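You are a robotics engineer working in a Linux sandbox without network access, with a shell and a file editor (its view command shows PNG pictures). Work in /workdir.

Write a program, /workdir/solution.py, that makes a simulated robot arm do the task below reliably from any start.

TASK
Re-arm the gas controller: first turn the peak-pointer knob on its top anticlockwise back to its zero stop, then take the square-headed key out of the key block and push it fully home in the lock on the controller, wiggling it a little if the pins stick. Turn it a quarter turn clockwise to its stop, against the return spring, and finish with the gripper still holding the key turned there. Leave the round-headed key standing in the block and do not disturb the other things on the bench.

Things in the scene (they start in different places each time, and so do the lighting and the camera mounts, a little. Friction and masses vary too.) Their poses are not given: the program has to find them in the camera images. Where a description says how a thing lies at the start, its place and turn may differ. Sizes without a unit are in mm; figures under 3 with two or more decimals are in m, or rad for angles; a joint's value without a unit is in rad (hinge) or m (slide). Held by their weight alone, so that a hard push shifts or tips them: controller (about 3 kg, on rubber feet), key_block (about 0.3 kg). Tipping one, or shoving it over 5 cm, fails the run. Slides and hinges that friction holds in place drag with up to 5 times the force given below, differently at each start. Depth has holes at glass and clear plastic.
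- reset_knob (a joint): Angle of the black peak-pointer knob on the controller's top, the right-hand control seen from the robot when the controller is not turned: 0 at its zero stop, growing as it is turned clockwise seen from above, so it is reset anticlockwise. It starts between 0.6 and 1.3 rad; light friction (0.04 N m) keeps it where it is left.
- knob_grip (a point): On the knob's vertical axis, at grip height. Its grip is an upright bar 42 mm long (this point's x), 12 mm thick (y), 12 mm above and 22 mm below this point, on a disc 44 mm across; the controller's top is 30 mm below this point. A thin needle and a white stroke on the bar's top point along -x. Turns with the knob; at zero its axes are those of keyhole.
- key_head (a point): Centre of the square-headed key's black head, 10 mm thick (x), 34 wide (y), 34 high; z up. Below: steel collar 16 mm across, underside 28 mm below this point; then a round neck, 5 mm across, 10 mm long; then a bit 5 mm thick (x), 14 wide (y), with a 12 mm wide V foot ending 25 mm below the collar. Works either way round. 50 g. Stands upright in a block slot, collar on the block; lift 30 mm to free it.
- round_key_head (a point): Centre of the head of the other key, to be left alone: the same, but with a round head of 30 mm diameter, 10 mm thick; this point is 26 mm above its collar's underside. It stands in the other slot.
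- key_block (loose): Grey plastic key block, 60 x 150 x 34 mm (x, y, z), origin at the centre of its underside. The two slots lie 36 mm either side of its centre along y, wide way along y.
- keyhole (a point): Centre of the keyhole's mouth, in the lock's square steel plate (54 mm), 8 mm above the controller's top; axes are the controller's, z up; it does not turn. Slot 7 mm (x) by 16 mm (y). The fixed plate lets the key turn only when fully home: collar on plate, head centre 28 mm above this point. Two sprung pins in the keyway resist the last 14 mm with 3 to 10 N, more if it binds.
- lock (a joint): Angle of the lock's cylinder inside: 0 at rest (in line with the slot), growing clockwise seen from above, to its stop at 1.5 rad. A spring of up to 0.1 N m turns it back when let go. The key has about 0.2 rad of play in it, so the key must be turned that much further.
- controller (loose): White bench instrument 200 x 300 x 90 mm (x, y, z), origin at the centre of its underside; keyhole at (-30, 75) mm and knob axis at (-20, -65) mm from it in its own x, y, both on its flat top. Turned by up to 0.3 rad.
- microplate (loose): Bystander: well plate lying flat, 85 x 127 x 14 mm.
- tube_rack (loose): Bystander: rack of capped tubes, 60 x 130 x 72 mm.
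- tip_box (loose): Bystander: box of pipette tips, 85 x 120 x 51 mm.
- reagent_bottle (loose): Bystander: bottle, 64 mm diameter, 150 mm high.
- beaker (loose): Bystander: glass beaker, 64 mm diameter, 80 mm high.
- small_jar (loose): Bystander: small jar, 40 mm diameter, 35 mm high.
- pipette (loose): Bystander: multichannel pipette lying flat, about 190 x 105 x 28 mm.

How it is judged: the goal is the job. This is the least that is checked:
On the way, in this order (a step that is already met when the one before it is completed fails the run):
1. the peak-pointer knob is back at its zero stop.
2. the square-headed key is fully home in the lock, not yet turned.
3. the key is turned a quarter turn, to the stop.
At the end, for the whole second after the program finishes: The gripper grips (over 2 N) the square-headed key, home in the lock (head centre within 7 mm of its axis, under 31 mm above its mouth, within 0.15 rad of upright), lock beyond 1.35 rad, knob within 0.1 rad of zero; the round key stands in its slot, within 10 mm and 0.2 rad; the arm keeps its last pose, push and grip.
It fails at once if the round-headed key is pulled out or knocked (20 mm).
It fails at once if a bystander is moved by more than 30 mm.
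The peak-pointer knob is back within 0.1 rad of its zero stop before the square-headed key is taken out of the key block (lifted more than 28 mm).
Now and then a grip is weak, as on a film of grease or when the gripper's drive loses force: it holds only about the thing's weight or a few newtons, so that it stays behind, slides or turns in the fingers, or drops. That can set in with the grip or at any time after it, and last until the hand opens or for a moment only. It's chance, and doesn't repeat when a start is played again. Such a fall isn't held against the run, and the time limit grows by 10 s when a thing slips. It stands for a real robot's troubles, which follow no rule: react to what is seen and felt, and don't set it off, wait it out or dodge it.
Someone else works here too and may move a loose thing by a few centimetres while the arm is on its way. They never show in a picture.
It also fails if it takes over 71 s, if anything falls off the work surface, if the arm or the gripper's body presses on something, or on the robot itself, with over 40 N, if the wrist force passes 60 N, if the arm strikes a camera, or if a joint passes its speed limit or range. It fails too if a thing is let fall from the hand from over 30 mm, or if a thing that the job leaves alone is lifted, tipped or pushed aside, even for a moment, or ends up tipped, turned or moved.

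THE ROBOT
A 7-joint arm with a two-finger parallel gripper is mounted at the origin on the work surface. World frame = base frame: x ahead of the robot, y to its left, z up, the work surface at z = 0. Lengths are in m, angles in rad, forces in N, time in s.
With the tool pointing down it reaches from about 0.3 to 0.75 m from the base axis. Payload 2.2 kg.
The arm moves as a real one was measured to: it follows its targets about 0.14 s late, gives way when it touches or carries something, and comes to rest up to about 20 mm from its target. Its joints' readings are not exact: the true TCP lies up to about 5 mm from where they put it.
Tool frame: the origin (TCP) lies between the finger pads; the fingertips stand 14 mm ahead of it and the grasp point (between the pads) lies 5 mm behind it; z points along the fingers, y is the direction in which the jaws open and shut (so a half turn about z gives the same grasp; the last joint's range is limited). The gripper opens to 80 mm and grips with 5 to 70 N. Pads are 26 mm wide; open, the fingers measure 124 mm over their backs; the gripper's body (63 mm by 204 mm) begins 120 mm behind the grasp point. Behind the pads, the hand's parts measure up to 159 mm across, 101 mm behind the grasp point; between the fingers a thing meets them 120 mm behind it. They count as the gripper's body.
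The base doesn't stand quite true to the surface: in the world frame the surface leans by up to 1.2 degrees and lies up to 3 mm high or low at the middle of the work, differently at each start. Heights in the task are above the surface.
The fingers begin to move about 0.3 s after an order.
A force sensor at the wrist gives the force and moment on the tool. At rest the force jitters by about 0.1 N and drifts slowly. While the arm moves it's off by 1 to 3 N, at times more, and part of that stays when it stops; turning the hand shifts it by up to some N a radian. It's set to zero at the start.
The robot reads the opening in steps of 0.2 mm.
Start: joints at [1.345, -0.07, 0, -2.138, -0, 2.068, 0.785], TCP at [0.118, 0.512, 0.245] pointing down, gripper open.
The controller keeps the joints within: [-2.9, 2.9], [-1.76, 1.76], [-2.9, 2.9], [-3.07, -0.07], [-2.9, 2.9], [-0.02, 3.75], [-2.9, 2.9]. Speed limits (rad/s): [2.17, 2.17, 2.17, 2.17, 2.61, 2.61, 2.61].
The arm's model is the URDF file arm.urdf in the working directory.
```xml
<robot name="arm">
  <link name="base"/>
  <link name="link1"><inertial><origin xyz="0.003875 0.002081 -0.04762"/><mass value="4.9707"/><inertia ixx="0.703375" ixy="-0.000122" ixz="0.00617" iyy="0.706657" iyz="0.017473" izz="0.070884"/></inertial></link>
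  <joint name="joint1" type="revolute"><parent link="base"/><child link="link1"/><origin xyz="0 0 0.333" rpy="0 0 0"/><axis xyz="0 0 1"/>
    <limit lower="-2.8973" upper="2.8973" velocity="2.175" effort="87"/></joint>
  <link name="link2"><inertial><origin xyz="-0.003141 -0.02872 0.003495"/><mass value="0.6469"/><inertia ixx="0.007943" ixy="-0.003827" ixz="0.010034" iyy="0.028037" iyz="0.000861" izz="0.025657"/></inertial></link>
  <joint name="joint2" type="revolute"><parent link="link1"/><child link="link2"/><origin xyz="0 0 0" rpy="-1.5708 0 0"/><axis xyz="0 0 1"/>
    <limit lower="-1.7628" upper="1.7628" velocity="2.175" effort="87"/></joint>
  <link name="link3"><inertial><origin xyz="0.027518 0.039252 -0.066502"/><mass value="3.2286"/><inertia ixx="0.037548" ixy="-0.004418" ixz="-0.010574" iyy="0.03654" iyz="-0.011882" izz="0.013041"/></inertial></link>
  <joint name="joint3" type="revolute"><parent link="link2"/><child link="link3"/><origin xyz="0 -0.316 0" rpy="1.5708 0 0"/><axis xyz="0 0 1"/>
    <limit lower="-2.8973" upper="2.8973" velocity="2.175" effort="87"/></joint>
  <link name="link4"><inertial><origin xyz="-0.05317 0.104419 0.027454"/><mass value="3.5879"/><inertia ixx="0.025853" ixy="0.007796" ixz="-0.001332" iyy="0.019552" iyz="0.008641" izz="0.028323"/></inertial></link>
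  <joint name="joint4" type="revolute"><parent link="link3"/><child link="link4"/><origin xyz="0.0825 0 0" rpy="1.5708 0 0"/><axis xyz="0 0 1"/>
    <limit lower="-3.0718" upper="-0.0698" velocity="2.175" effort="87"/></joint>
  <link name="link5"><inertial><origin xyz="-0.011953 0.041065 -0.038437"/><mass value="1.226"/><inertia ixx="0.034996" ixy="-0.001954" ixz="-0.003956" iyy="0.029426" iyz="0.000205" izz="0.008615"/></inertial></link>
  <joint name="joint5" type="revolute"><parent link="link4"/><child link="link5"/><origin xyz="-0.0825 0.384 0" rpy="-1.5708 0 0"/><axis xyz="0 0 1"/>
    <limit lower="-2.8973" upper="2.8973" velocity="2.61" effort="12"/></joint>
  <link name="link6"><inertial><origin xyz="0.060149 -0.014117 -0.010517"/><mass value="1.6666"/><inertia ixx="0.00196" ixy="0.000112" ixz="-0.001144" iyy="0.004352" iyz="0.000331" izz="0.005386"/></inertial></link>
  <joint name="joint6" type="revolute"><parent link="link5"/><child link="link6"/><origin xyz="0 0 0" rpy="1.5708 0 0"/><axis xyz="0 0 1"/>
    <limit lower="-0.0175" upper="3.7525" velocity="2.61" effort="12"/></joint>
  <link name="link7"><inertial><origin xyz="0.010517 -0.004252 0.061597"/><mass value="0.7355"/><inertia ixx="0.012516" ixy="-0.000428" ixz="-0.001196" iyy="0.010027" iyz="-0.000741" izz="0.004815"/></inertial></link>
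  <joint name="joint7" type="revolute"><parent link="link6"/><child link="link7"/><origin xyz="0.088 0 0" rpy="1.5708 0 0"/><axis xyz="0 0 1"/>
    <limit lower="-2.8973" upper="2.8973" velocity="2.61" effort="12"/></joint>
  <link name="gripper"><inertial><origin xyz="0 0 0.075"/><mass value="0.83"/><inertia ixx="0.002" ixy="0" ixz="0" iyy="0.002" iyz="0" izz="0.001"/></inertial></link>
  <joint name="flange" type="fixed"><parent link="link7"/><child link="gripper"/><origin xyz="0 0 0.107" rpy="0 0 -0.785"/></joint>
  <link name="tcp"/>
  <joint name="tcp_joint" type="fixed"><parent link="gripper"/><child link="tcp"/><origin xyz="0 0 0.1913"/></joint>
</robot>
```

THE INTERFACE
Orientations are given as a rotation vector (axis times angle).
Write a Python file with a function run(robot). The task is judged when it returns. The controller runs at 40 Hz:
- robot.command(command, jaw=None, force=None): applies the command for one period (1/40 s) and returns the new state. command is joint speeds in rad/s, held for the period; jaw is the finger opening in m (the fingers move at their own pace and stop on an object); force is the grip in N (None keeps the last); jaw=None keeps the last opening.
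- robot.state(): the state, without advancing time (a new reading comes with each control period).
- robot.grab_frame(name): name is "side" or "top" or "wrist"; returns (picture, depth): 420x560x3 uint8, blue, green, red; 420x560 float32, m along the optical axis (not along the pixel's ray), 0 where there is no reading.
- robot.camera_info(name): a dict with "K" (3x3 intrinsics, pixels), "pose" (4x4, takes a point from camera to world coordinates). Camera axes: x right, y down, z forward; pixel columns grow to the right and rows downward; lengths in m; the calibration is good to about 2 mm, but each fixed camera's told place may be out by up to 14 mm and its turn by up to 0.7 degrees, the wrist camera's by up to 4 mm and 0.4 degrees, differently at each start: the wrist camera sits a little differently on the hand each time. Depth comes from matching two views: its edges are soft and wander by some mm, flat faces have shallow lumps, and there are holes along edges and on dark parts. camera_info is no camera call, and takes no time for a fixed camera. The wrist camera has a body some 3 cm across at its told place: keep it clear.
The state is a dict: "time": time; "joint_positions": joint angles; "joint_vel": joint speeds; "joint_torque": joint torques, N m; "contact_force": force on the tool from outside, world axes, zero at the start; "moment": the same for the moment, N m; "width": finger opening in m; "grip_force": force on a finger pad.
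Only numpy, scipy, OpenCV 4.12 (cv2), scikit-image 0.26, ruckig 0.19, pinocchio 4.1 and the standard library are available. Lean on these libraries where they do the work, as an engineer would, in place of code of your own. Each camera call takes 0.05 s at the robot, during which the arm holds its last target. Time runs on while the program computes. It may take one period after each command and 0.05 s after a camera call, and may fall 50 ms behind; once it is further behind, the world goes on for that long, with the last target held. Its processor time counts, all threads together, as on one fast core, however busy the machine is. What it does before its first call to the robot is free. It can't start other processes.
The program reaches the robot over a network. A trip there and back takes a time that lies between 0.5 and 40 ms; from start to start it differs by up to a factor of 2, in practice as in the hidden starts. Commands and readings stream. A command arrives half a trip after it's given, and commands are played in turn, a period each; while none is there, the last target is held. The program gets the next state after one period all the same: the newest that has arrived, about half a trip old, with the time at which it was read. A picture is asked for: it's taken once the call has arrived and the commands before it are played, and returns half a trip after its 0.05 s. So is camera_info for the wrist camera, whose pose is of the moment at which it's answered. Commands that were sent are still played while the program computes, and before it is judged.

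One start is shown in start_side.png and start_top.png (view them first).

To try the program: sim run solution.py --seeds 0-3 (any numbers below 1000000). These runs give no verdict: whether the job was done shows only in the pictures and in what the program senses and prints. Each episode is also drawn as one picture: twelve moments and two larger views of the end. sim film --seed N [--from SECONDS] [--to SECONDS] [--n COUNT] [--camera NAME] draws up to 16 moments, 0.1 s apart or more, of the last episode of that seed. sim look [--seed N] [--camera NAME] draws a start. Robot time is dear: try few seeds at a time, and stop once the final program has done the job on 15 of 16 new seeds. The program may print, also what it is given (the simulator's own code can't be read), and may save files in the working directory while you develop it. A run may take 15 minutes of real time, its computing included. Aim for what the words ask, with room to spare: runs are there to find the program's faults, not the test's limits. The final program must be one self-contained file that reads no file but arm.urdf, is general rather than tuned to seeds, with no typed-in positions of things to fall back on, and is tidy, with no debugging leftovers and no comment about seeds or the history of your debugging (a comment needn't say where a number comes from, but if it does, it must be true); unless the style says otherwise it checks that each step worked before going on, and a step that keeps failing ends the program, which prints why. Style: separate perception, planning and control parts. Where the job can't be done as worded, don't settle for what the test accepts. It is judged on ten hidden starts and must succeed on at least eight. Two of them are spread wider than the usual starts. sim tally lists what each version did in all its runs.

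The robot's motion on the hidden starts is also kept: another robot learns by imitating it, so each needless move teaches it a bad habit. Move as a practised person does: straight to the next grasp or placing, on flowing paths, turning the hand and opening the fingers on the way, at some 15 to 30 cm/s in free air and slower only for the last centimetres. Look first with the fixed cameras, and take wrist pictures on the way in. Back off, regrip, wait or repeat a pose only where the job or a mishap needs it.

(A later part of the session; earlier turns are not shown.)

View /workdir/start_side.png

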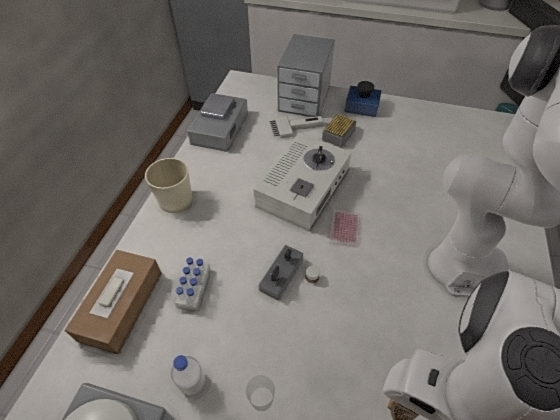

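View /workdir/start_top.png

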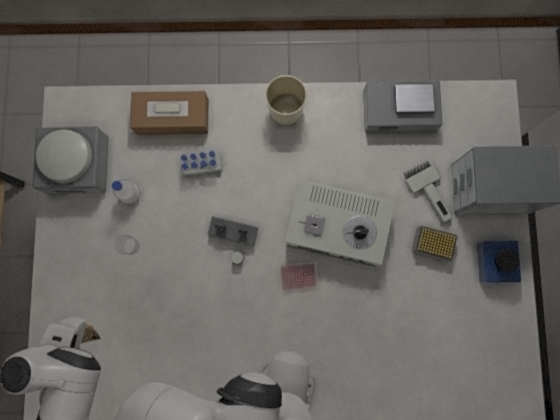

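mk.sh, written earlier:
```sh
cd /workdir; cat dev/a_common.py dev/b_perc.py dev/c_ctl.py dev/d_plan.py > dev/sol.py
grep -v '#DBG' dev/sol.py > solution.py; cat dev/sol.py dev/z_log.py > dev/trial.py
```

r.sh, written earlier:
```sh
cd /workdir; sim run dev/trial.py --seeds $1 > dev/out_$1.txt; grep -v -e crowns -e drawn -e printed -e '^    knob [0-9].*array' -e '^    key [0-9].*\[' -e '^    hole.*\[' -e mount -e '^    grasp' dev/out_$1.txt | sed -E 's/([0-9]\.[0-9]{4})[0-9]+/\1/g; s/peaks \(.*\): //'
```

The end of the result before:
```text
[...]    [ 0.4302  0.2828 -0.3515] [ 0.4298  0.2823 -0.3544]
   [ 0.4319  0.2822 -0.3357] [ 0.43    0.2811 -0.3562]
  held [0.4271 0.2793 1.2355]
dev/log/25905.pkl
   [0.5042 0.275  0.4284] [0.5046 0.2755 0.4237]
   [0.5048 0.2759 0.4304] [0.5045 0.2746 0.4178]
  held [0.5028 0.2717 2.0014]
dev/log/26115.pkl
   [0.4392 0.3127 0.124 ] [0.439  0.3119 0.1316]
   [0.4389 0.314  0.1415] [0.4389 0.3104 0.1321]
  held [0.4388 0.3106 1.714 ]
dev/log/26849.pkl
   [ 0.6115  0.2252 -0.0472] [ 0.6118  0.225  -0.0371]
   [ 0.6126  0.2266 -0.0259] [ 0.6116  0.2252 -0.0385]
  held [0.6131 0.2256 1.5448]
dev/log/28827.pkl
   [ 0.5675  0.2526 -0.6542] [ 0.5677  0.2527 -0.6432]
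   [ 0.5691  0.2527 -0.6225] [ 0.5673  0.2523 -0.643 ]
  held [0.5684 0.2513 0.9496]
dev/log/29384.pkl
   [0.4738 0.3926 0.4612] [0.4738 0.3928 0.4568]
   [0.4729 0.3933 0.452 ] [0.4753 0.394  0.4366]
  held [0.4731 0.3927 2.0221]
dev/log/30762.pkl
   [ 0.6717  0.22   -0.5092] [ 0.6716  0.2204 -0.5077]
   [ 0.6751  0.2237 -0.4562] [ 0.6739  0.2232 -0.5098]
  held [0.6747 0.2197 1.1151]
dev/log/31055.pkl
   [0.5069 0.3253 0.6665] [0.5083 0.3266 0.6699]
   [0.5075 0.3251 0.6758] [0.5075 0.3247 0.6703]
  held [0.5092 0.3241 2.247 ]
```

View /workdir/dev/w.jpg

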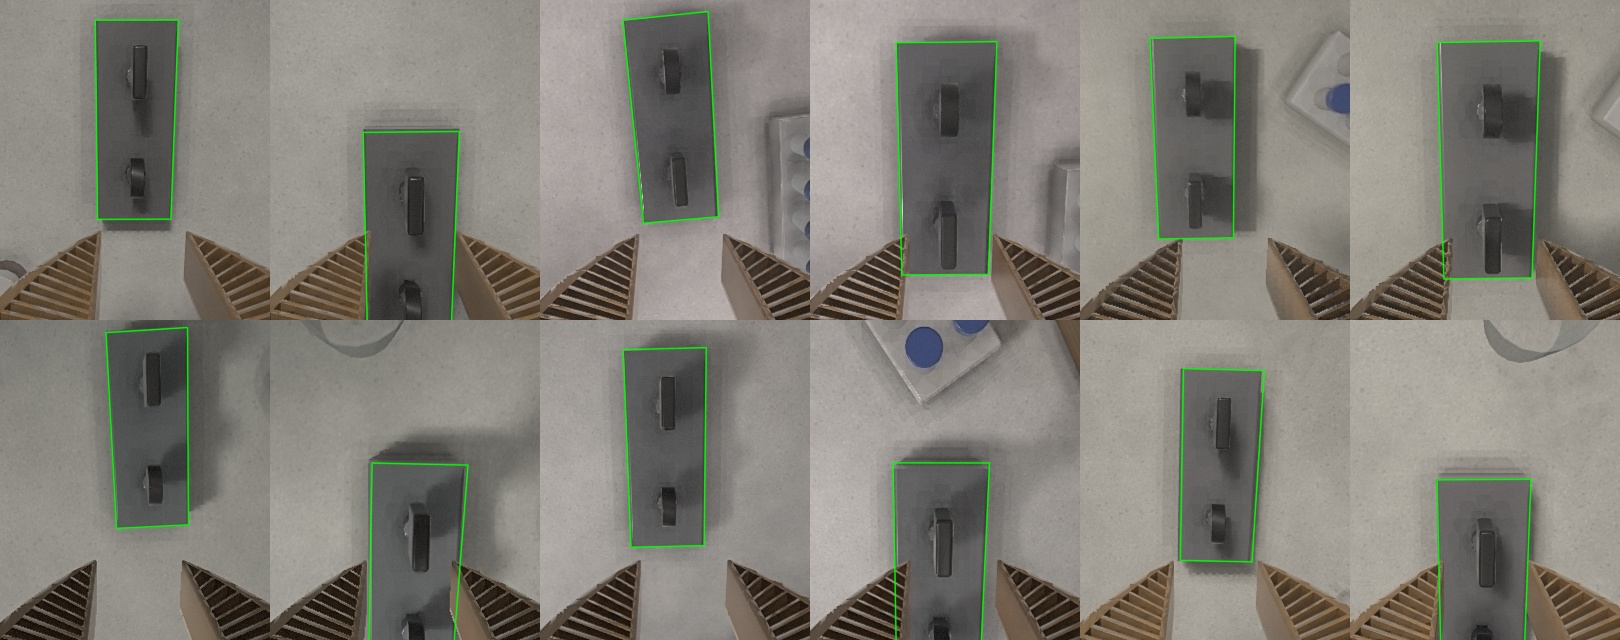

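```bash
cd /workdir; PYTHONPATH=dev python - <<'E'
from ed import *
between(B,"def refine_block","def locate_square_key",'''def refine_block(view, block, height):
    """Lay the outline of the block's top on the drop around it, where the fingers do not hide it."""
    drop = np.where(view.valid, np.clip(-height / 0.014, 0, 1), 0.7).astype(np.float32)
    drop = cv2.medianBlur(drop, 3)
    corners = np.array([[1, 1], [-1, 1], [-1, -1], [1, -1], [1, 1]]) * BLOCK_SIZE / 2
    for search in (8, 4):
        frame = axes(block)
        starts, ends = polyline(block[:3] + corners @ frame[:, :2].T, 5)
        swing = np.cross(frame[:, Z], (starts + ends) / 2 - block[:3]) / SLOT_OFFSET
        move = fit_outline(view, drop, starts, ends, [frame[:, X], frame[:, Y], swing], search, 0.25)
        if move is None:
            break
        block = shifted(block, (move[X], move[Y], 0), move[2] / SLOT_OFFSET)
    return block


''')
sub(B,"    print('   rough', block)  #DBG\n    block = refine_block(view, block)","    block = refine_block(view, block, height)")
sub(B,"BLOCK_SIZE, 0.02)","BLOCK_SIZE, 0.025)")

between(C,"    def halt(","    def close(",'''    def halt(self):
        self.path.cruise(np.zeros(6))

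    def ease(self, push=0.0):
        """Stay where the hand really is, bearing down with just this force."""
        self.path.reset(self.pose)
        self.push = push

''')
sub(C,'''    def press_home(self, seat, slot_axes):
        """Push the held key down to the hand pose seat; returns how far above it the hand ends.

        A key that stands on the rim is slid along the slot, one that sticks at the pins is wiggled.
''','''    def press_home(self, seat, slot_axes, wiggle):
        """Push the held key down towards the hand pose seat until it goes no further.

        A key that stands on the rim is slid along the slot. With wiggle, one that sticks at the
        pins is wiggled and pushed harder.
''')
sub(C,"        free = self.force @ up - self.push\n","")
sub(C,"self.force @ up - free","(self.force - self.free_force) @ up")
sub(C,"        self._read(robot.state())\n        self.target","        self.in_contact = False     # while set, errors are not integrated\n        self.free_force = np.zeros(3)\n        self._read(robot.state())\n        self.target")
sub(C,"None\n        self.in_contact = False     # while set, errors are not integrated\n","None\n")
sub(C,"axis=0), 2)\n","axis=0), 2)\n        if not self.in_contact:\n            self.free_force += 0.04 * (self.force - self.free_force)\n")
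sub(C,"            if left < -0.011 or (stalled and left < 0.002 and load > 13) or max(searched, wiggled) > 120:","            blocked = stalled and load > 13 and not on_rim\n            if left < -0.011 or (blocked and (left < 0.001 or not wiggle)) or max(searched, wiggled) >= 100:")
sub(C,"(stalled and left >= 0.002 and load > 13) or wiggled % 20","blocked or wiggled % 20")
sub(C,'''        self.halt()
        print("pressed", self.time, left, load, searched, wiggled)  #DBG
        return left
''','''        self.ease(0.0 if on_rim or left < -0.011 else self.SEATING_PUSH)
        print("pressed", self.time, left, load, searched, wiggled)  #DBG
''')
sub(C,"    PICTURE_PAUSE = 0.06\n","    PICTURE_PAUSE = 0.06\n    SEATING_PUSH = 9.0\n")
sub(C,'''    def run_until(''','''    @property
    def grip_is_firm(self):
        return self.grip_force > 0.7 * self.grip

    def run_until(''')
sub(C,"self.grip_force > 0.7 * force, 0.4","self.grip_is_firm, 0.4")
sub(D,"FIRM_GRIP = 10.0\nSEATING_PUSH = 9.0\n","HOLDING_GRIP = 10.0     # the least grip that is trusted to hold the key turned\nHOME_GAP = 0.0015\n")
sub(D,"0.004 and arm.grip_force > FIRM_GRIP","0.004 and arm.grip_is_firm")
sub(D,"0.0025 and arm.grip_force > FIRM_GRIP","0.0025 and arm.grip_force > HOLDING_GRIP")
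sub(D,"abs(hold.up) > 0.003","abs(hold.up) > 0.006")
sub(D,"[clear + 0.028], 0.016)","[clear + 0.028], 0.02)")
sub(D,"arm.path.reset(arm.pose)","arm.ease()")
sub(D,"free, deadline, lined_up = arm.force[Z], arm.time + 6, False","deadline, lined_up = arm.time + 6, False")
sub(D,"arm.force[Z] - free > 9","arm.force[Z] - arm.free_force[Z] > 8")
sub(D,'''        knob = shifted(self.top, KNOB_ON_TOP)
        arm.steer(raised(arm.path.pose, 0.06''','''        knob = shifted(self.top, KNOB_ON_TOP)
        # The controller, seen from close by, tells the bench's height better than the fixed cameras.
        self.block = raised(self.block, BLOCK_HEIGHT - CONTROLLER_HEIGHT - height_above(self.block, self.top))
        self.block[4:] = self.top[4:]
        arm.steer(raised(arm.path.pose, 0.06''')
between(D,"        arm.steer(raised(start, 0.14), 0.06)","    def insert_key",'''        arm.steer(raised(start, 0.14), 0.06)
        arm.run_until(lambda: height_above(arm.pose, start) > 0.006 or not arm.grip_is_firm)
        if not (self.still_holding(self.look()) and arm.grip_is_firm and self.hold.up > -0.003):
            arm.steer(start, 0.06)
            arm.finish_move(early=0.3)
            return False
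        arm.travel(raised(start, 0.14))
        arm.run_until(lambda: height_above(arm.pose, start) > 0.04)
        return arm.width > HEAD_THICKNESS / 2

''')
sub(D,"            arm.steer(start, 0.06)\n","            arm.steer(raised(start, max(-self.hold.up, 0)), 0.06)\n")
sub(D,"BLADE_LENGTH + 0.05]","BLADE_LENGTH + 0.058]")
between(D,"        for _ in range(TRIES):\n            arm.press_home","    def collar_gap",'''        for attempt in range(TRIES):
            arm.press_home(hand_for(home, self.hold), axes(home), wiggle=attempt > 0)
            gap = self.collar_gap(self.look())
            if gap > PIN_DEPTH + 0.002:
                return False
            if has_slipped(self.hold) or (gap > HOME_GAP and not arm.grip_is_firm):
                self.regrip(raised(home, max(gap, 0)))
            elif gap <= HOME_GAP:
                return True
        return False

''')
sub(A,"HEAD_TO_COLLAR, BLADE_LENGTH = 0.028, 0.025","HEAD_TO_COLLAR, BLADE_LENGTH, PIN_DEPTH = 0.028, 0.025, 0.014")
sub(D,"            self.back_off(0.035)","            self.back_off(0.045)")
sub(D,'''        self.arm.push = 0.0
        self.arm.steer(raised(self.arm.pose, height), 0.15)''','''        self.arm.push = 0.0
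        self.arm.steer(self.arm.pose + np.r_[height * axes(self.top)[:, Z], 0, 0, 0], 0.15)''')
sub('dev/t4.py',"lambda v,b:b","lambda v,b,h:b")
E
sh dev/mk.sh; python dev/t4.py; sh dev/r.sh 12-19 | grep -v -e mouth
```

```text
dev/log/22595.pkl
   [ 0.4569  0.2812 -0.3911] [ 0.4566  0.2805 -0.3896]
   [ 0.4585  0.2804 -0.3673] [ 0.4565  0.2798 -0.3958]
  held [0.4571 0.2784 1.2042]
dev/log/24032.pkl
   [0.4654 0.2679 0.1955] [0.4655 0.2673 0.1969]
   [0.4664 0.2697 0.2216] [0.4652 0.2674 0.1895]
  held [0.4657 0.269  1.795 ]
dev/log/24413.pkl
   [ 0.4302  0.2828 -0.3515] [ 0.4298  0.2823 -0.3541]
   [ 0.4319  0.2822 -0.3357] [ 0.4298  0.2808 -0.3606]
  held [0.4271 0.2793 1.2355]
dev/log/25905.pkl
   [0.5042 0.275  0.4284] [0.5048 0.2743 0.43  ]
   [0.5048 0.2759 0.4304] [0.5043 0.2744 0.4091]
  held [0.5028 0.2717 2.0014]
dev/log/26115.pkl
   [0.4392 0.3127 0.124 ] [0.4389 0.3119 0.1285]
   [0.4389 0.314  0.1415] [0.4386 0.3128 0.1238]
  held [0.4388 0.3106 1.714 ]
dev/log/26849.pkl
   [ 0.6115  0.2252 -0.0472] [ 0.6116  0.2245 -0.0388]
   [ 0.6126  0.2266 -0.0259] [ 0.611   0.2246 -0.0495]
  held [0.6131 0.2256 1.5448]
dev/log/28827.pkl
   [ 0.5675  0.2526 -0.6542] [ 0.5672  0.2518 -0.6507]
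   [ 0.5691  0.2527 -0.6225] [ 0.5672  0.2522 -0.6403]
  held [0.5684 0.2513 0.9496]
dev/log/29384.pkl
   [0.4738 0.3926 0.4612] [0.4744 0.3925 0.4507]
   [0.4729 0.3933 0.452 ] [0.4734 0.3936 0.4617]
  held [0.4731 0.3927 2.0221]
dev/log/30762.pkl
   [ 0.6717  0.22   -0.5092] [ 0.6711  0.219  -0.507 ]
   [ 0.6751  0.2237 -0.4562] [ 0.6726  0.2215 -0.5155]
  held [0.6747 0.2197 1.1151]
dev/log/31055.pkl
   [0.5069 0.3253 0.6665] [0.5068 0.3252 0.6651]
   [0.5075 0.3251 0.6758] [0.507  0.3247 0.6704]
  held [0.5092 0.3241 2.247 ]
seed 12: ran (17.33 s)
  {'wrist_N': 16.19, 'joint_speed': 0.5}
    knob turned 5.5917 0.0448
       hold [ 0.0002 -0.      0.    ] 231 427 863
       hold [ 0.0002 -0.      0.    ] 232 423 855
       hold [0.0002 0.0002 0.03  ] 236 422 834
    pressed 13.6083 -0.0014 13.4389 0 0
       hold [0.     0.0004 0.015 ] 214 421 874
    gap -0.0004 [-0.0004  0.0007  0.0263]
    key turned 16.0333 0.0943 1.5008 55.0999
       hold [ 0.0002  0.     -0.015 ] 193 393 810
    gap -0.0008 [-0.0005  0.0006  0.0264]
    Done: the knob is at zero and the key is held turned at its stop.
    GRIP 4.1:30/10.1 5.9:16/11.3 5.9:4/12.6 9.7:55/7.9
    log 24445
seed 13: ran (18.98 s)
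  {'wrist_N': 15.98, 'joint_speed': 0.5}; upsets: ['controller was moved 32 mm at 2.7 s']
    knob turned 6.4417 0.0501
       hold [-0.0022  0.0007  0.03  ] 199 374 773
       hold [-0.002   0.0002  0.    ] 184 382 760
       hold [-0.002   0.0004  0.015 ] 183 334 737
    pressed 15.1417 -0.0011 13.3057 0 0
       hold [-0.0022  0.0006  0.015 ] 192 393 766
    gap -0.0004 [0.     0.001  0.0263]
    key turned 17.6833 0.1318 1.5475 55.1651
       hold [-0.0022  0.0007  0.03  ] 159 331 706
    gap -0.0003 [ 0.0016 -0.0013  0.0265]
    Done: the knob is at zero and the key is held turned at its stop.
    GRIP 4.8:30/10.1 6.8:16/11.4 6.8:4/12.8 11.0:55/7.9
    log 30405
seed 14: ran (17.17 s)
  {'wrist_N': 14.88, 'joint_speed': 0.5}
    knob turned 5.8 0.0351
       hold [ 0.0002 -0.0008  0.03  ] 187 360 752
       hold [ 0.0004 -0.0012 -0.015 ] 159 337 742
       hold [-0.     -0.0012  0.    ] 183 375 754
    pressed 13.4 -0.0017 13.1759 0 0
       hold [ 0.0004 -0.0008  0.    ] 189 387 773
    gap -0.0006 [0.0003 0.0002 0.0274]
    key turned 15.8667 0.1131 1.5212 55.1169
       hold [ 0.    -0.001 -0.015] 165 367 766
    gap -0.0007 [0.0001 0.     0.0275]
    Done: the knob is at zero and the key is held turned at its stop.
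    GRIP 4.4:31/10.1 6.1:16/11.3 6.2:4/12.4 9.8:55/7.7
    log 26539
seed 15: ran (18.27 s, 0.05 s of it while the program computed)
  {'wrist_N': 16.1, 'joint_speed': 0.5}
    knob turned 5.8417 0.0603
       hold [-0.0016  0.0006 -0.03  ] 188 402 846
       hold [-0.0014  0.0006  0.015 ] 245 422 872
       hold [-0.0012  0.0004 -0.03  ] 226 416 906
    pressed 14.4083 -0.0003 13.0916 0 0
       hold [-0.0012  0.0006 -0.015 ] 215 421 909
    gap -0.0006 [0.0004 0.0021 0.0272]
    key turned 16.925 0.1239 1.4925 55.1346
       hold [-0.0018  0.0006 -0.015 ] 191 414 856
    gap -0.0005 [0.0004 0.0008 0.0273]
    Done: the knob is at zero and the key is held turned at its stop.
    GRIP 4.3:30/10.1 6.2:16/11.6 6.2:4/12.8 10.3:56/7.9
    log 25648
seed 16: ran (18.69 s)
  {'wrist_N': 15.76, 'joint_speed': 0.5}; upsets: ['controller was moved 20 mm at 2.9 s']
    knob turned 6.1583 0.0354
       hold [ 0.0018 -0.0008  0.    ] 269 475 880
       hold [ 0.0018 -0.0008  0.    ] 259 454 906
       hold [ 0.002  -0.0008  0.015 ] 256 448 864
    pressed 14.875 -0.0016 13.6481 0 0
       hold [ 0.002  -0.0004  0.015 ] 271 472 951
    gap -0.0005 [ 0.0001 -0.0018  0.0271]
    key turned 17.3917 0.1211 1.5211 55.1268
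       hold [ 0.002  -0.0008  0.    ] 233 429 841
    gap -0.0008 [-0.002   0.0001  0.0273]
    Done: the knob is at zero and the key is held turned at its stop.
    GRIP 5.1:31/10.1 6.5:16/11.3 6.5:4/12.4 10.6:56/7.7
    log 26069
seed 17: ran (18.74 s)
  {'wrist_N': 16.41, 'joint_speed': 0.5}
    knob turned 6.0 0.0434
       hold [-0.0002  0.0006  0.03  ] 241 459 838
       hold [0.     0.0008 0.03  ] 230 439 746
       hold [0.     0.0006 0.015 ] 264 475 875
    pressed 14.975 -0.0003 13.4380 0 0
       hold [0.     0.0008 0.015 ] 261 481 894
    gap -0.0003 [ 0.     -0.0009  0.027 ]
    key turned 17.4417 0.1067 1.5044 55.0996
       hold [-0.0004  0.0008  0.015 ] 261 482 878
    gap -0.0003 [-0.0018  0.0004  0.0272]
    Done: the knob is at zero and the key is held turned at its stop.
    GRIP 4.7:30/10.1 6.3:16/11.3 6.3:4/12.6 10.7:55/7.9
    log 27675
seed 18: ran (19.31 s)
  {'wrist_N': 16.06, 'joint_speed': 0.5}; upsets: ['controller was moved 35 mm at 3.2 s']
    knob turned 6.3917 0.0452
       hold [-0.002  0.001  0.   ] 216 442 792
       hold [-0.0024  0.0012  0.015 ] 179 397 756
       hold [-0.002  0.001  0.   ] 182 413 744
    pressed 15.5167 -0.0006 13.9442 0 0
       hold [-0.0022  0.0012  0.015 ] 217 439 821
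    gap -9.8857e-05 [0.0002 0.0017 0.0263]
    key turned 18.0083 0.1145 1.4867 55.1482
       hold [-0.0022  0.0012  0.015 ] 220 452 855
    gap -2.2641e-05 [0.0003 0.0009 0.0265]
    Done: the knob is at zero and the key is held turned at its stop.
    GRIP 5.1:30/10.2 6.7:16/11.4 6.7:4/12.6 11.1:55/7.9
    log 24613
seed 19: ran (17.18 s)
  {'wrist_N': 16.63, 'joint_speed': 0.5}
    knob turned 5.5167 0.0456
       hold [-0.0006  0.      0.015 ] 186 381 793
       hold [-0.0012  0.0001  0.045 ] 220 404 828
       hold [-0.0008  0.      0.015 ] 163 357 727
    pressed 13.4083 -0.0005 14.9194 0 0
       hold [-0.0008  0.0004  0.03  ] 219 417 812
    gap 3.9477e-05 [0.0007 0.0004 0.0274]
    key turned 15.8833 0.1081 1.5048 55.1293
       hold [-0.0008  0.0004  0.015 ] 213 417 825
    gap 9.3236e-05 [0.0003 0.0002 0.0275]
    Done: the knob is at zero and the key is held turned at its stop.
    GRIP 4.3:30/10.1 5.8:16/11.4 5.9:4/12.6 9.6:55/7.9
    log 26951
8 run
```

```bash
cd /workdir; cat > dev/y_inj.py <<'E'

_run0=run
def run(robot):
    import sys
    n='%.0f'%(robot.camera_info('top')['pose'][0,3]*1e5)
    mode={'24445':'rim','30405':'weakpress','26539':'weakturn','25648':'weakknob','26069':'slide','27675':'behind','24613':'moved','26951':'rimfar'}[n];print('INJECT',mode)
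    S=dict(on=False,used=False,n=0);G=globals()
    class R:
        def __getattr__(s,k):return getattr(robot,k)
        def command(s,c,jaw=None,force=None):
            if S['on']:
                S['n']+=1
                if jaw>0.015:S['on']=False
                elif mode=='weakpress':
                    if S['n']>14:jaw=.0102
                elif mode in('weakturn','weakknob'):
                    if S['n']>12:jaw=.026
                elif mode=='slide':
                    if 10<S['n']<14:jaw=.0101
                elif mode=='behind':jaw=.0105
            return robot.command(c,jaw=jaw,force=force)
    def hook(cls,name,skip=0):
        f=getattr(cls,name);k=[0]
        def g(*a,**kw):
            if k[0]==skip:S['on']=True
            k[0]+=1;return f(*a,**kw)
        setattr(cls,name,g)
    if mode.startswith('rim'):
        f=G['locate_keyhole']
        def lk(v,g):
            r=f(v,g);return r if r is None else shifted(r,(0,.0045,0) if mode=='rim' else (.002,-.0055,0))
        G['locate_keyhole']=lk
    if mode=='weakpress':hook(Arm,'press_home')
    if mode=='weakturn':hook(Arm,'turn_to_stop',1)
    if mode=='weakknob':hook(Arm,'turn_to_stop')
    if mode=='slide':hook(Job,'insert_key')
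    if mode=='behind':hook(Arm,'close',1)
    if mode=='moved':
        fk,ik=Job.fetch_key,Job.insert_key
        def a(s):s.block=shifted(s.block,(.035,.04,0),.15);fk(s)
        def b(s):s.top=shifted(s.top,(.03,-.035,0),.1);ik(s)
        Job.fetch_key,Job.insert_key=a,b
    _run0(R())
E
cat > dev/ri.sh <<'E'
cd /workdir; sh dev/mk.sh; cat dev/sol.py dev/y_inj.py dev/z_log.py > dev/trial.py; sh dev/r.sh $1 | grep -v mouth; sh dev/mk.sh
E
sh dev/ri.sh 12-19
```

```text
seed 12: ran (30.55 s)
  {'wrist_N': 17.16, 'joint_speed': 0.5}
    INJECT rim
    knob turned 5.5917 0.0448
       hold [ 0.0002 -0.      0.    ] 231 427 863
       hold [ 0.0002 -0.      0.    ] 232 423 855
       hold [0.0002 0.0002 0.03  ] 238 423 836
    pressed 15.3583 0.0209 13.6896 86 0
       hold [ 0.0006 -0.0002 -0.03  ] 210 428 843
    gap 0.0211 [ 0.002  -0.0033  0.0486]
       hold [0.0002 0.0002 0.015 ] 239 437 831
       hold [ 0.0004 -0.0002 -0.015 ] 244 460 869
    pressed 19.425 0.0236 6.7250 100 0
       hold [ 0.0002 -0.      0.    ] 215 414 840
    gap 0.0233 [0.0036 0.0085 0.052 ]
       hold [ 0.0002 -0.      0.    ] 232 426 844
       hold [ 0.0002 -0.      0.015 ] 236 434 871
    pressed 23.5333 0.0229 6.1854 100 0
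       hold [ 0.0002 -0.      0.    ] 246 457 865
    gap 0.0233 [0.0033 0.0072 0.051 ]
       hold [ 0.0002 -0.      0.015 ] 224 422 844
       hold [ 0.0002 -0.      0.015 ] 222 423 860
    pressed 26.8417 -0.0009 14.4389 35 0
       hold [0.0004 0.0004 0.015 ] 244 456 902
    gap -0.0005 [ 0.0005 -0.0053  0.0271]
    key turned 29.25 0.0947 1.6083 55.0881
       hold [0.0002 0.0002 0.015 ] 198 396 785
    gap -0.0007 [-0.001  -0.004   0.0272]
    Done: the knob is at zero and the key is held turned at its stop.
    GRIP 4.1:30/10.1 5.9:16/11.3 5.9:4/12.6 9.7:55/7.9
    log 24445
seed 13: ran (19.51 s)
  {'wrist_N': 15.91, 'joint_speed': 0.5}; upsets: ['controller was moved 32 mm at 2.7 s']
    INJECT weakpress
    knob turned 6.4417 0.0501
       hold [-0.0022  0.0007  0.03  ] 199 374 773
       hold [-0.002   0.0002  0.    ] 184 382 760
       hold [-0.002   0.0004  0.015 ] 183 334 737
    pressed 15.3417 -0.0048 14.5289 0 0
       hold [-0.0019  0.0042  0.015 ] 320 498 970
    gap -0.0005 [0.0005 0.0008 0.0226]
    key turned 18.2083 0.2298 1.5526 23.0503
       hold [-0.0019  0.004   0.015 ] 239 397 819
    gap -0.0005 [ 0.0012 -0.0007  0.0229]
    Done: the knob is at zero and the key is held turned at its stop.
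    GRIP 4.8:30/10.1 6.8:16/11.4 6.8:4/12.8 11.0:55/7.9 14.8:26/8.4 14.8:12/9.2 14.9:5/9.7 16.3:11/10.4 17.7:17/10.4
    log 30405
seed 14: ran (20.53 s)
  {'wrist_N': 15.57, 'joint_speed': 0.54}
    INJECT weakturn
    knob turned 5.8 0.0351
       hold [ 0.0002 -0.0008  0.03  ] 187 360 752
       hold [ 0.0004 -0.0012 -0.015 ] 159 337 742
       hold [-0.     -0.0012  0.    ] 183 375 754
    pressed 13.4 -0.0017 13.1759 0 0
       hold [ 0.0004 -0.0008  0.    ] 189 387 773
    gap -0.0006 [0.0003 0.0002 0.0274]
    key turned 14.7667 None 0.1828 0.9974
    REGRIP 15.7417
    pressed 16.7667 -0.0001 13.1557 0 0
       hold [-0.0002 -0.0012  0.    ] 164 359 771
    gap -0.0005 [-0.0001  0.0003  0.0278]
    key turned 19.2333 0.1078 1.5211 55.1179
       hold [-0.0001 -0.0018 -0.03  ] 154 367 763
    gap -0.0011 [-0.0002 -0.0001  0.028 ]
    Done: the knob is at zero and the key is held turned at its stop.
    GRIP 4.4:31/10.1 6.1:16/11.3 6.2:4/12.4 9.8:55/7.7 14.1:25/8.4 14.1:6/9.6 14.2:0/15.6 16.3:14/9.2 16.4:55/7.7
    log 26539
seed 15: ran (20.87 s)
  {'wrist_N': 15.19, 'joint_speed': 0.51}
    INJECT weakknob
    knob turned 5.0417 None
    knob turned 8.35 0.0533
       hold [-0.0004 -0.0002  0.    ] 233 416 833
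       hold [-0.0004 -0.0002 -0.015 ] 229 422 864
       hold [-0.0002  0.      0.    ] 221 399 877
    pressed 17.0417 -0.0007 13.4935 0 0
       hold [-0.0002  0.      0.015 ] 256 460 926
    gap -0.0004 [0.0003 0.0004 0.0272]
    key turned 19.5667 0.1246 1.4904 55.1399
       hold [-0.0004  0.0002  0.015 ] 226 422 890
    gap -0.0002 [-0.0006  0.0011  0.0273]
    Done: the knob is at zero and the key is held turned at its stop.
    GRIP 4.3:30/10.1 5.0:18/10.8 5.0:5/11.9 5.1:-1/20.2 7.2:30/10.2 8.7:16/11.6 8.7:4/12.8 13.0:55/7.9
    log 25648
seed 16: ran (18.69 s)
  {'wrist_N': 15.57, 'joint_speed': 0.5}; upsets: ['controller was moved 20 mm at 2.9 s']
    INJECT slide
    knob turned 6.1583 0.0354
       hold [ 0.0018 -0.0008  0.    ] 269 475 880
       hold [ 0.0018 -0.0006  0.015 ] 259 453 905
       hold [ 0.002  -0.0008  0.015 ] 253 446 864
    pressed 14.875 -0.0016 13.5744 0 0
       hold [ 0.002  -0.0004  0.015 ] 270 471 951
    gap -0.0005 [ 0.0001 -0.0017  0.0271]
    key turned 17.3917 0.1210 1.5213 55.1265
       hold [ 0.002  -0.0008  0.    ] 232 428 841
    gap -0.0008 [-0.002   0.0001  0.0273]
    Done: the knob is at zero and the key is held turned at its stop.
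    GRIP 5.1:31/10.1 6.5:16/11.3 6.5:4/12.4 10.6:56/7.7 11.9:25/8.4 11.9:13/9.2 12.0:6/9.7 12.0:26/8.6 12.0:55/7.7
    log 26069
seed 17: ran (20.65 s)
  {'wrist_N': 16.14, 'joint_speed': 0.5}
    INJECT behind
    knob turned 6.0 0.0434
       hold [0.    0.    0.015] 253 458 859
       hold [ 0.0002 -0.0004 -0.015 ] 206 431 738
       hold [-0.     -0.0002  0.015 ] 251 459 812
    pressed 16.9083 -0.0011 13.6567 0 0
       hold [0.0004 0.0002 0.015 ] 283 499 918
    gap -0.0003 [ 0.0001 -0.0003  0.027 ]
    key turned 19.35 0.1014 1.5049 55.1047
       hold [0.0004 0.0002 0.015 ] 233 448 809
    gap -0.0002 [-0.0012  0.0006  0.0271]
    Done: the knob is at zero and the key is held turned at its stop.
    GRIP 4.7:30/10.1 6.3:16/11.3 6.3:4/12.6 12.6:55/7.9
    log 27675
seed 18: ran (35.93 s)
  {'wrist_N': 10.12, 'joint_speed': 0.5}; upsets: ['controller was moved 35 mm at 3.2 s']
    INJECT moved
    knob turned 6.3917 0.0452
       hold [-0.0014  0.001   0.    ] 290 497 926
       hold [-0.0086  0.0007 -0.015 ] 110 301 567
       hold [-0.0088  0.0009 -0.015 ] 32 144 398
       hold [-0.0072 -0.0001 -0.045 ] 33 150 419
       hold [-0.0073  0.0003 -0.045 ] 33 137 381
    pressed 21.55 0.0227 8.3584 100 0
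       hold [-0.0092  0.0009 -0.015 ] 34 148 404
    gap 0.0235 [0.0052 0.0018 0.0501]
       hold [-0.007   0.0004 -0.06  ] 42 174 434
       hold [-0.0082  0.0004 -0.03  ] 33 151 428
    pressed 25.625 0.0228 7.5116 100 0
       hold [-0.0081  0.0005 -0.015 ] 37 168 433
    gap 0.0234 [ 0.005  -0.0041  0.0504]
       hold [-0.0067  0.0006 -0.06  ] 32 141 399
       hold [-0.0079  0.0006 -0.03  ] 46 165 389
    pressed 29.65 0.0237 7.4726 100 0
       hold [-0.0103  0.001  -0.015 ] 29 141 402
    gap 0.0233 [ 0.0051 -0.0043  0.051 ]
       hold [-0.0077  0.0006 -0.03  ] 41 161 425
       hold [-0.0093  0.0003 -0.03  ] 39 159 390
    pressed 34.0 0.0235 8.2692 100 0
       hold [-0.0144  0.0012  0.03  ] 49 179 410
    gap 0.0241 [0.0054 0.005  0.051 ]
    Stopped: the key does not go fully home in the lock.
    GRIP 5.1:30/10.2 6.7:16/11.4 6.7:4/12.6 11.0:56/7.9 11.1:41/7.7 11.2:18/8.9 11.3:10/9.4 11.8:3/9.9 13.2:50/7.6 13.3:31/8.1 13.4:23/8.6 14.0:14/9.1 14.0:0/10.2 15.3:40/7.4 15.3:55/6.7
    log 24613
seed 19: ran (52.49 s)
  {'wrist_N': 18.68, 'joint_speed': 0.54}
    INJECT rimfar
    knob turned 5.5167 0.0456
       hold [-0.0006  0.      0.015 ] 186 381 793
       hold [-0.0012  0.0001  0.045 ] 220 404 828
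       hold [-0.0008  0.      0.015 ] 162 357 726
    pressed 15.2833 0.0236 14.7553 100 0
       hold [-0.0008  0.0002  0.03  ] 201 361 772
    gap 0.0240 [ 0.0025 -0.0058  0.0517]
       hold [-0.001   0.0002  0.03  ] 230 414 840
       hold [-0.001   0.0002  0.03  ] 210 405 792
    pressed 18.2917 0.0218 13.3806 56 0
       hold [-0.0008  0.0002  0.015 ] 228 429 840
    gap 0.0216 [0.0003 0.0076 0.0495]
       hold [-0.0008  0.0002  0.03  ] 236 400 832
       hold [-0.001   0.0002  0.03  ] 214 412 823
    pressed 22.325 0.0249 14.1756 100 0
       hold [-0.0012  0.0003  0.045 ] 165 352 718
    gap 0.0239 [ 0.0026 -0.0035  0.0527]
       hold [-0.0006  0.0002  0.03  ] 211 402 791
       hold [-0.0008  0.0002  0.03  ] 223 419 832
    pressed 26.1333 0.0006 14.6934 58 0
       hold [-0.0012  0.0005  0.045 ] 204 383 827
    gap 7.6792e-05 [-0.0011  0.0074  0.0285]
    key turned 28.575 0.1047 1.3725 55.1006
    REGRIP 30.2
    pressed 31.575 -0.0005 13.2137 0 0
       hold [ 0.0052  0.0013 -0.015 ] 321 525 990
    gap -0.0002 [-0.001  -0.0002  0.0274]
    REGRIP 31.6667
    pressed 33.0417 -0.0005 14.4247 0 0
       hold [ 0.005   0.0013 -0.015 ] 279 470 887
    gap -0.0001 [-0.0007 -0.0001  0.0274]
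    key turned 35.5583 0.1216 1.3734 55.0866
    REGRIP 37.1833
    pressed 38.6333 -0.0013 14.1182 0 0
       hold [0.006 0.002 0.   ] 274 469 944
    gap -0.0002 [-0.0008 -0.0001  0.0266]
    REGRIP 38.725
    pressed 40.125 -0.0007 13.9739 0 0
       hold [ 0.0056  0.0015 -0.015 ] 260 467 921
    gap -0.0001 [-0.0008 -0.0002  0.0272]
    REGRIP 40.2167
    pressed 41.5917 -0.0004 14.0348 0 0
       hold [0.0056 0.0012 0.    ] 285 488 916
    gap -0.0001 [-0.0007 -0.0001  0.0275]
    REGRIP 41.675
    pressed 43.075 -0.0004 13.3499 0 0
       hold [0.0056 0.0012 0.    ] 281 479 969
    gap -0.0001 [-0.0006 -0.0001  0.0275]
    REGRIP 43.1583
    REGRIP 44.2583
    pressed 45.6333 -0.0004 14.1691 0 0
       hold [0.006  0.0012 0.    ] 244 444 858
    gap -0.0001 [-0.0006 -0.0001  0.0275]
    REGRIP 45.725
    pressed 47.1 -0.0005 13.7471 0 0
       hold [0.006  0.0012 0.    ] 280 485 919
    gap -0.0002 [-0.0006 -0.0001  0.0274]
    REGRIP 47.1833
    pressed 48.5583 -0.0005 14.2294 0 0
       hold [0.006  0.0012 0.    ] 303 503 960
    gap -0.0002 [-0.0006 -0.0001  0.0274]
    REGRIP 48.6417
    pressed 50.0167 -0.0005 14.3777 0 0
       hold [0.006  0.0012 0.    ] 285 474 919
    gap -0.0002 [-0.0006 -0.0001  0.0274]
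    REGRIP 50.1083
    Stopped: the key does not turn to the lock's stop.
    GRIP 4.3:30/10.1 5.8:16/11.4 5.9:4/12.6 9.6:55/7.9 30.5:26/8.4 30.6:6/9.7 30.6:0/11.4 31.2:14/9.2 31.2:55/7.9 32.0:26/8.4 32.0:6/9.7 32.0:0/11.3 32.7:14/9.2 32.7:55/7.9 37.5:25/8.4 37.5:6/9.7 37.6:0/11.3 38.3:16/9.2 38.3:56/7.9 39.0:28/8.4 39.1:9/9.7 39.1:2/11.3 39.7:14/9.2 39.8:55/7.7 40.5:26/8.4 40.6:7/9.6 40.6:0/11.3 41.2:14/9.2 41.2:55/7.7 42.0:25/8.4 42.0:6/9.6 42.0:0/11.3 42.7:14/9.2 42.7:55/7.7 43.5:25/8.4 43.5:6/9.6 43.5:0/11.3 44.2:14/9.2 44.2:55/7.7 44.6:25/8.4 44.6:6/9.6 44.6:0/11.3 45.3:14/9.2 45.3:55/7.7 46.0:25/8.4 46.1:6/9.6 46.1:0/11.3 46.7:14/9.2 46.8:55/7.7 47.5:25/8.4 47.5:6/9.6 47.6:0/11.3 48.2:14/9.2 48.2:55/7.7 49.0:25/8.4 49.0:6/9.6 49.0:0/11.3 49.6:14/9.2 49.7:55/7.7 50.4:25/8.4 50.5:6/9.6 50.5:0/11.3 51.1:14/9.2 51.1:55/7.7
    log 26951
8 run
```

```bash
cd /workdir; grep -A32 'seed 18' dev/out_12-19.txt | cut -c1-130|head -34; python dev/v5.py 24613:11.2 24613:13.3 24613:13.9 24613:18 24613:21.6; python dev/pl.py 24613 10 26; cp dev/p.png dev/p7.png; cp dev/log/24613.pkl dev/slip1.pkl; sim film --seed 18 --from 11 --to 21.5 --n 12 --camera wrist
```

View /workdir/dev/w.jpg

View /workdir/dev/p7.png

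```text
seed 18: ran (35.93 s)
  peaks (forces smoothed over 0.04 s; joint_speed as a share of its limit): {'wrist_N': 10.12, 'joint_speed': 0.5}; upsets: ['cont
  printed:
    INJECT moved
    mount [ 1.8984 -2.2338  2.228 ]
    knob 3.5 (array([ 0.6463, -0.2777,  0.1263,  0.143 , -0.0039, -0.0235]), np.float64(0.9720596638164112))
    knob 3.8667 (array([ 0.6473, -0.2775,  0.1249,  0.1564, -0.0029, -0.0201]), np.float64(0.9644033926025155))
    grasp 5.1167 0.010079999999999999 29.999747285619378
    knob turned 6.3917 0.04524690361692671
    knob 7.1583 (array([ 0.647 , -0.2752,  0.1274,  0.1556, -0.003 , -0.021 ]), np.float64(-0.013852669261713801))
    crowns [0.0388 0.0444]
    key 9.35 [ 0.4898  0.2423  0.0656  0.1239  0.0043 -0.0259]
    crowns [0.0387 0.0445]
    key 10.0167 [ 0.4894  0.2431  0.065   0.1125  0.0043 -0.0198]
    grasp 11.0167 0.007896 55.00000387430191
       hold [-0.0014  0.001   0.    ] 290 497 926
    crowns [0.0359 0.0445]
    key 12.2083 [ 0.4905  0.251   0.066   0.1476  0.0048 -0.0226]
    grasp 13.2333 0.0072239999999999995 54.99588891863823
       hold [-0.0086  0.0007 -0.015 ] 110 301 567
    crowns [0.0334 0.0444]
    key 14.425 [ 0.4921  0.2567  0.0661  0.1532  0.0042 -0.0192]
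    grasp 15.35 0.006552 54.961949586868286
       hold [-0.0088  0.0009 -0.015 ] 32 144 398
       hold [-0.0072 -0.0001 -0.045 ] 33 150 419
       mouth 0.7571557 [-0.6002 -1.0375]
    hole 17.9667 [ 0.6148 -0.1408  0.1033  0.1597  0.0003 -0.0222]
       hold [-0.0073  0.0003 -0.045 ] 33 137 381
       mouth 0.6542152 [-0.4916  0.028 ]
    hole 18.475 [ 0.6147 -0.1395  0.1034  0.1585 -0.0001 -0.0228]
    pressed 21.55 0.022726167464998774 8.35844564506419 100 0
       hold [-0.0092  0.0009 -0.015 ] 34 148 404
    gap 0.023546061393534722 [0.0052 0.0018 0.0501]
--
picture: /workdir/pics/part_0_18.png
```

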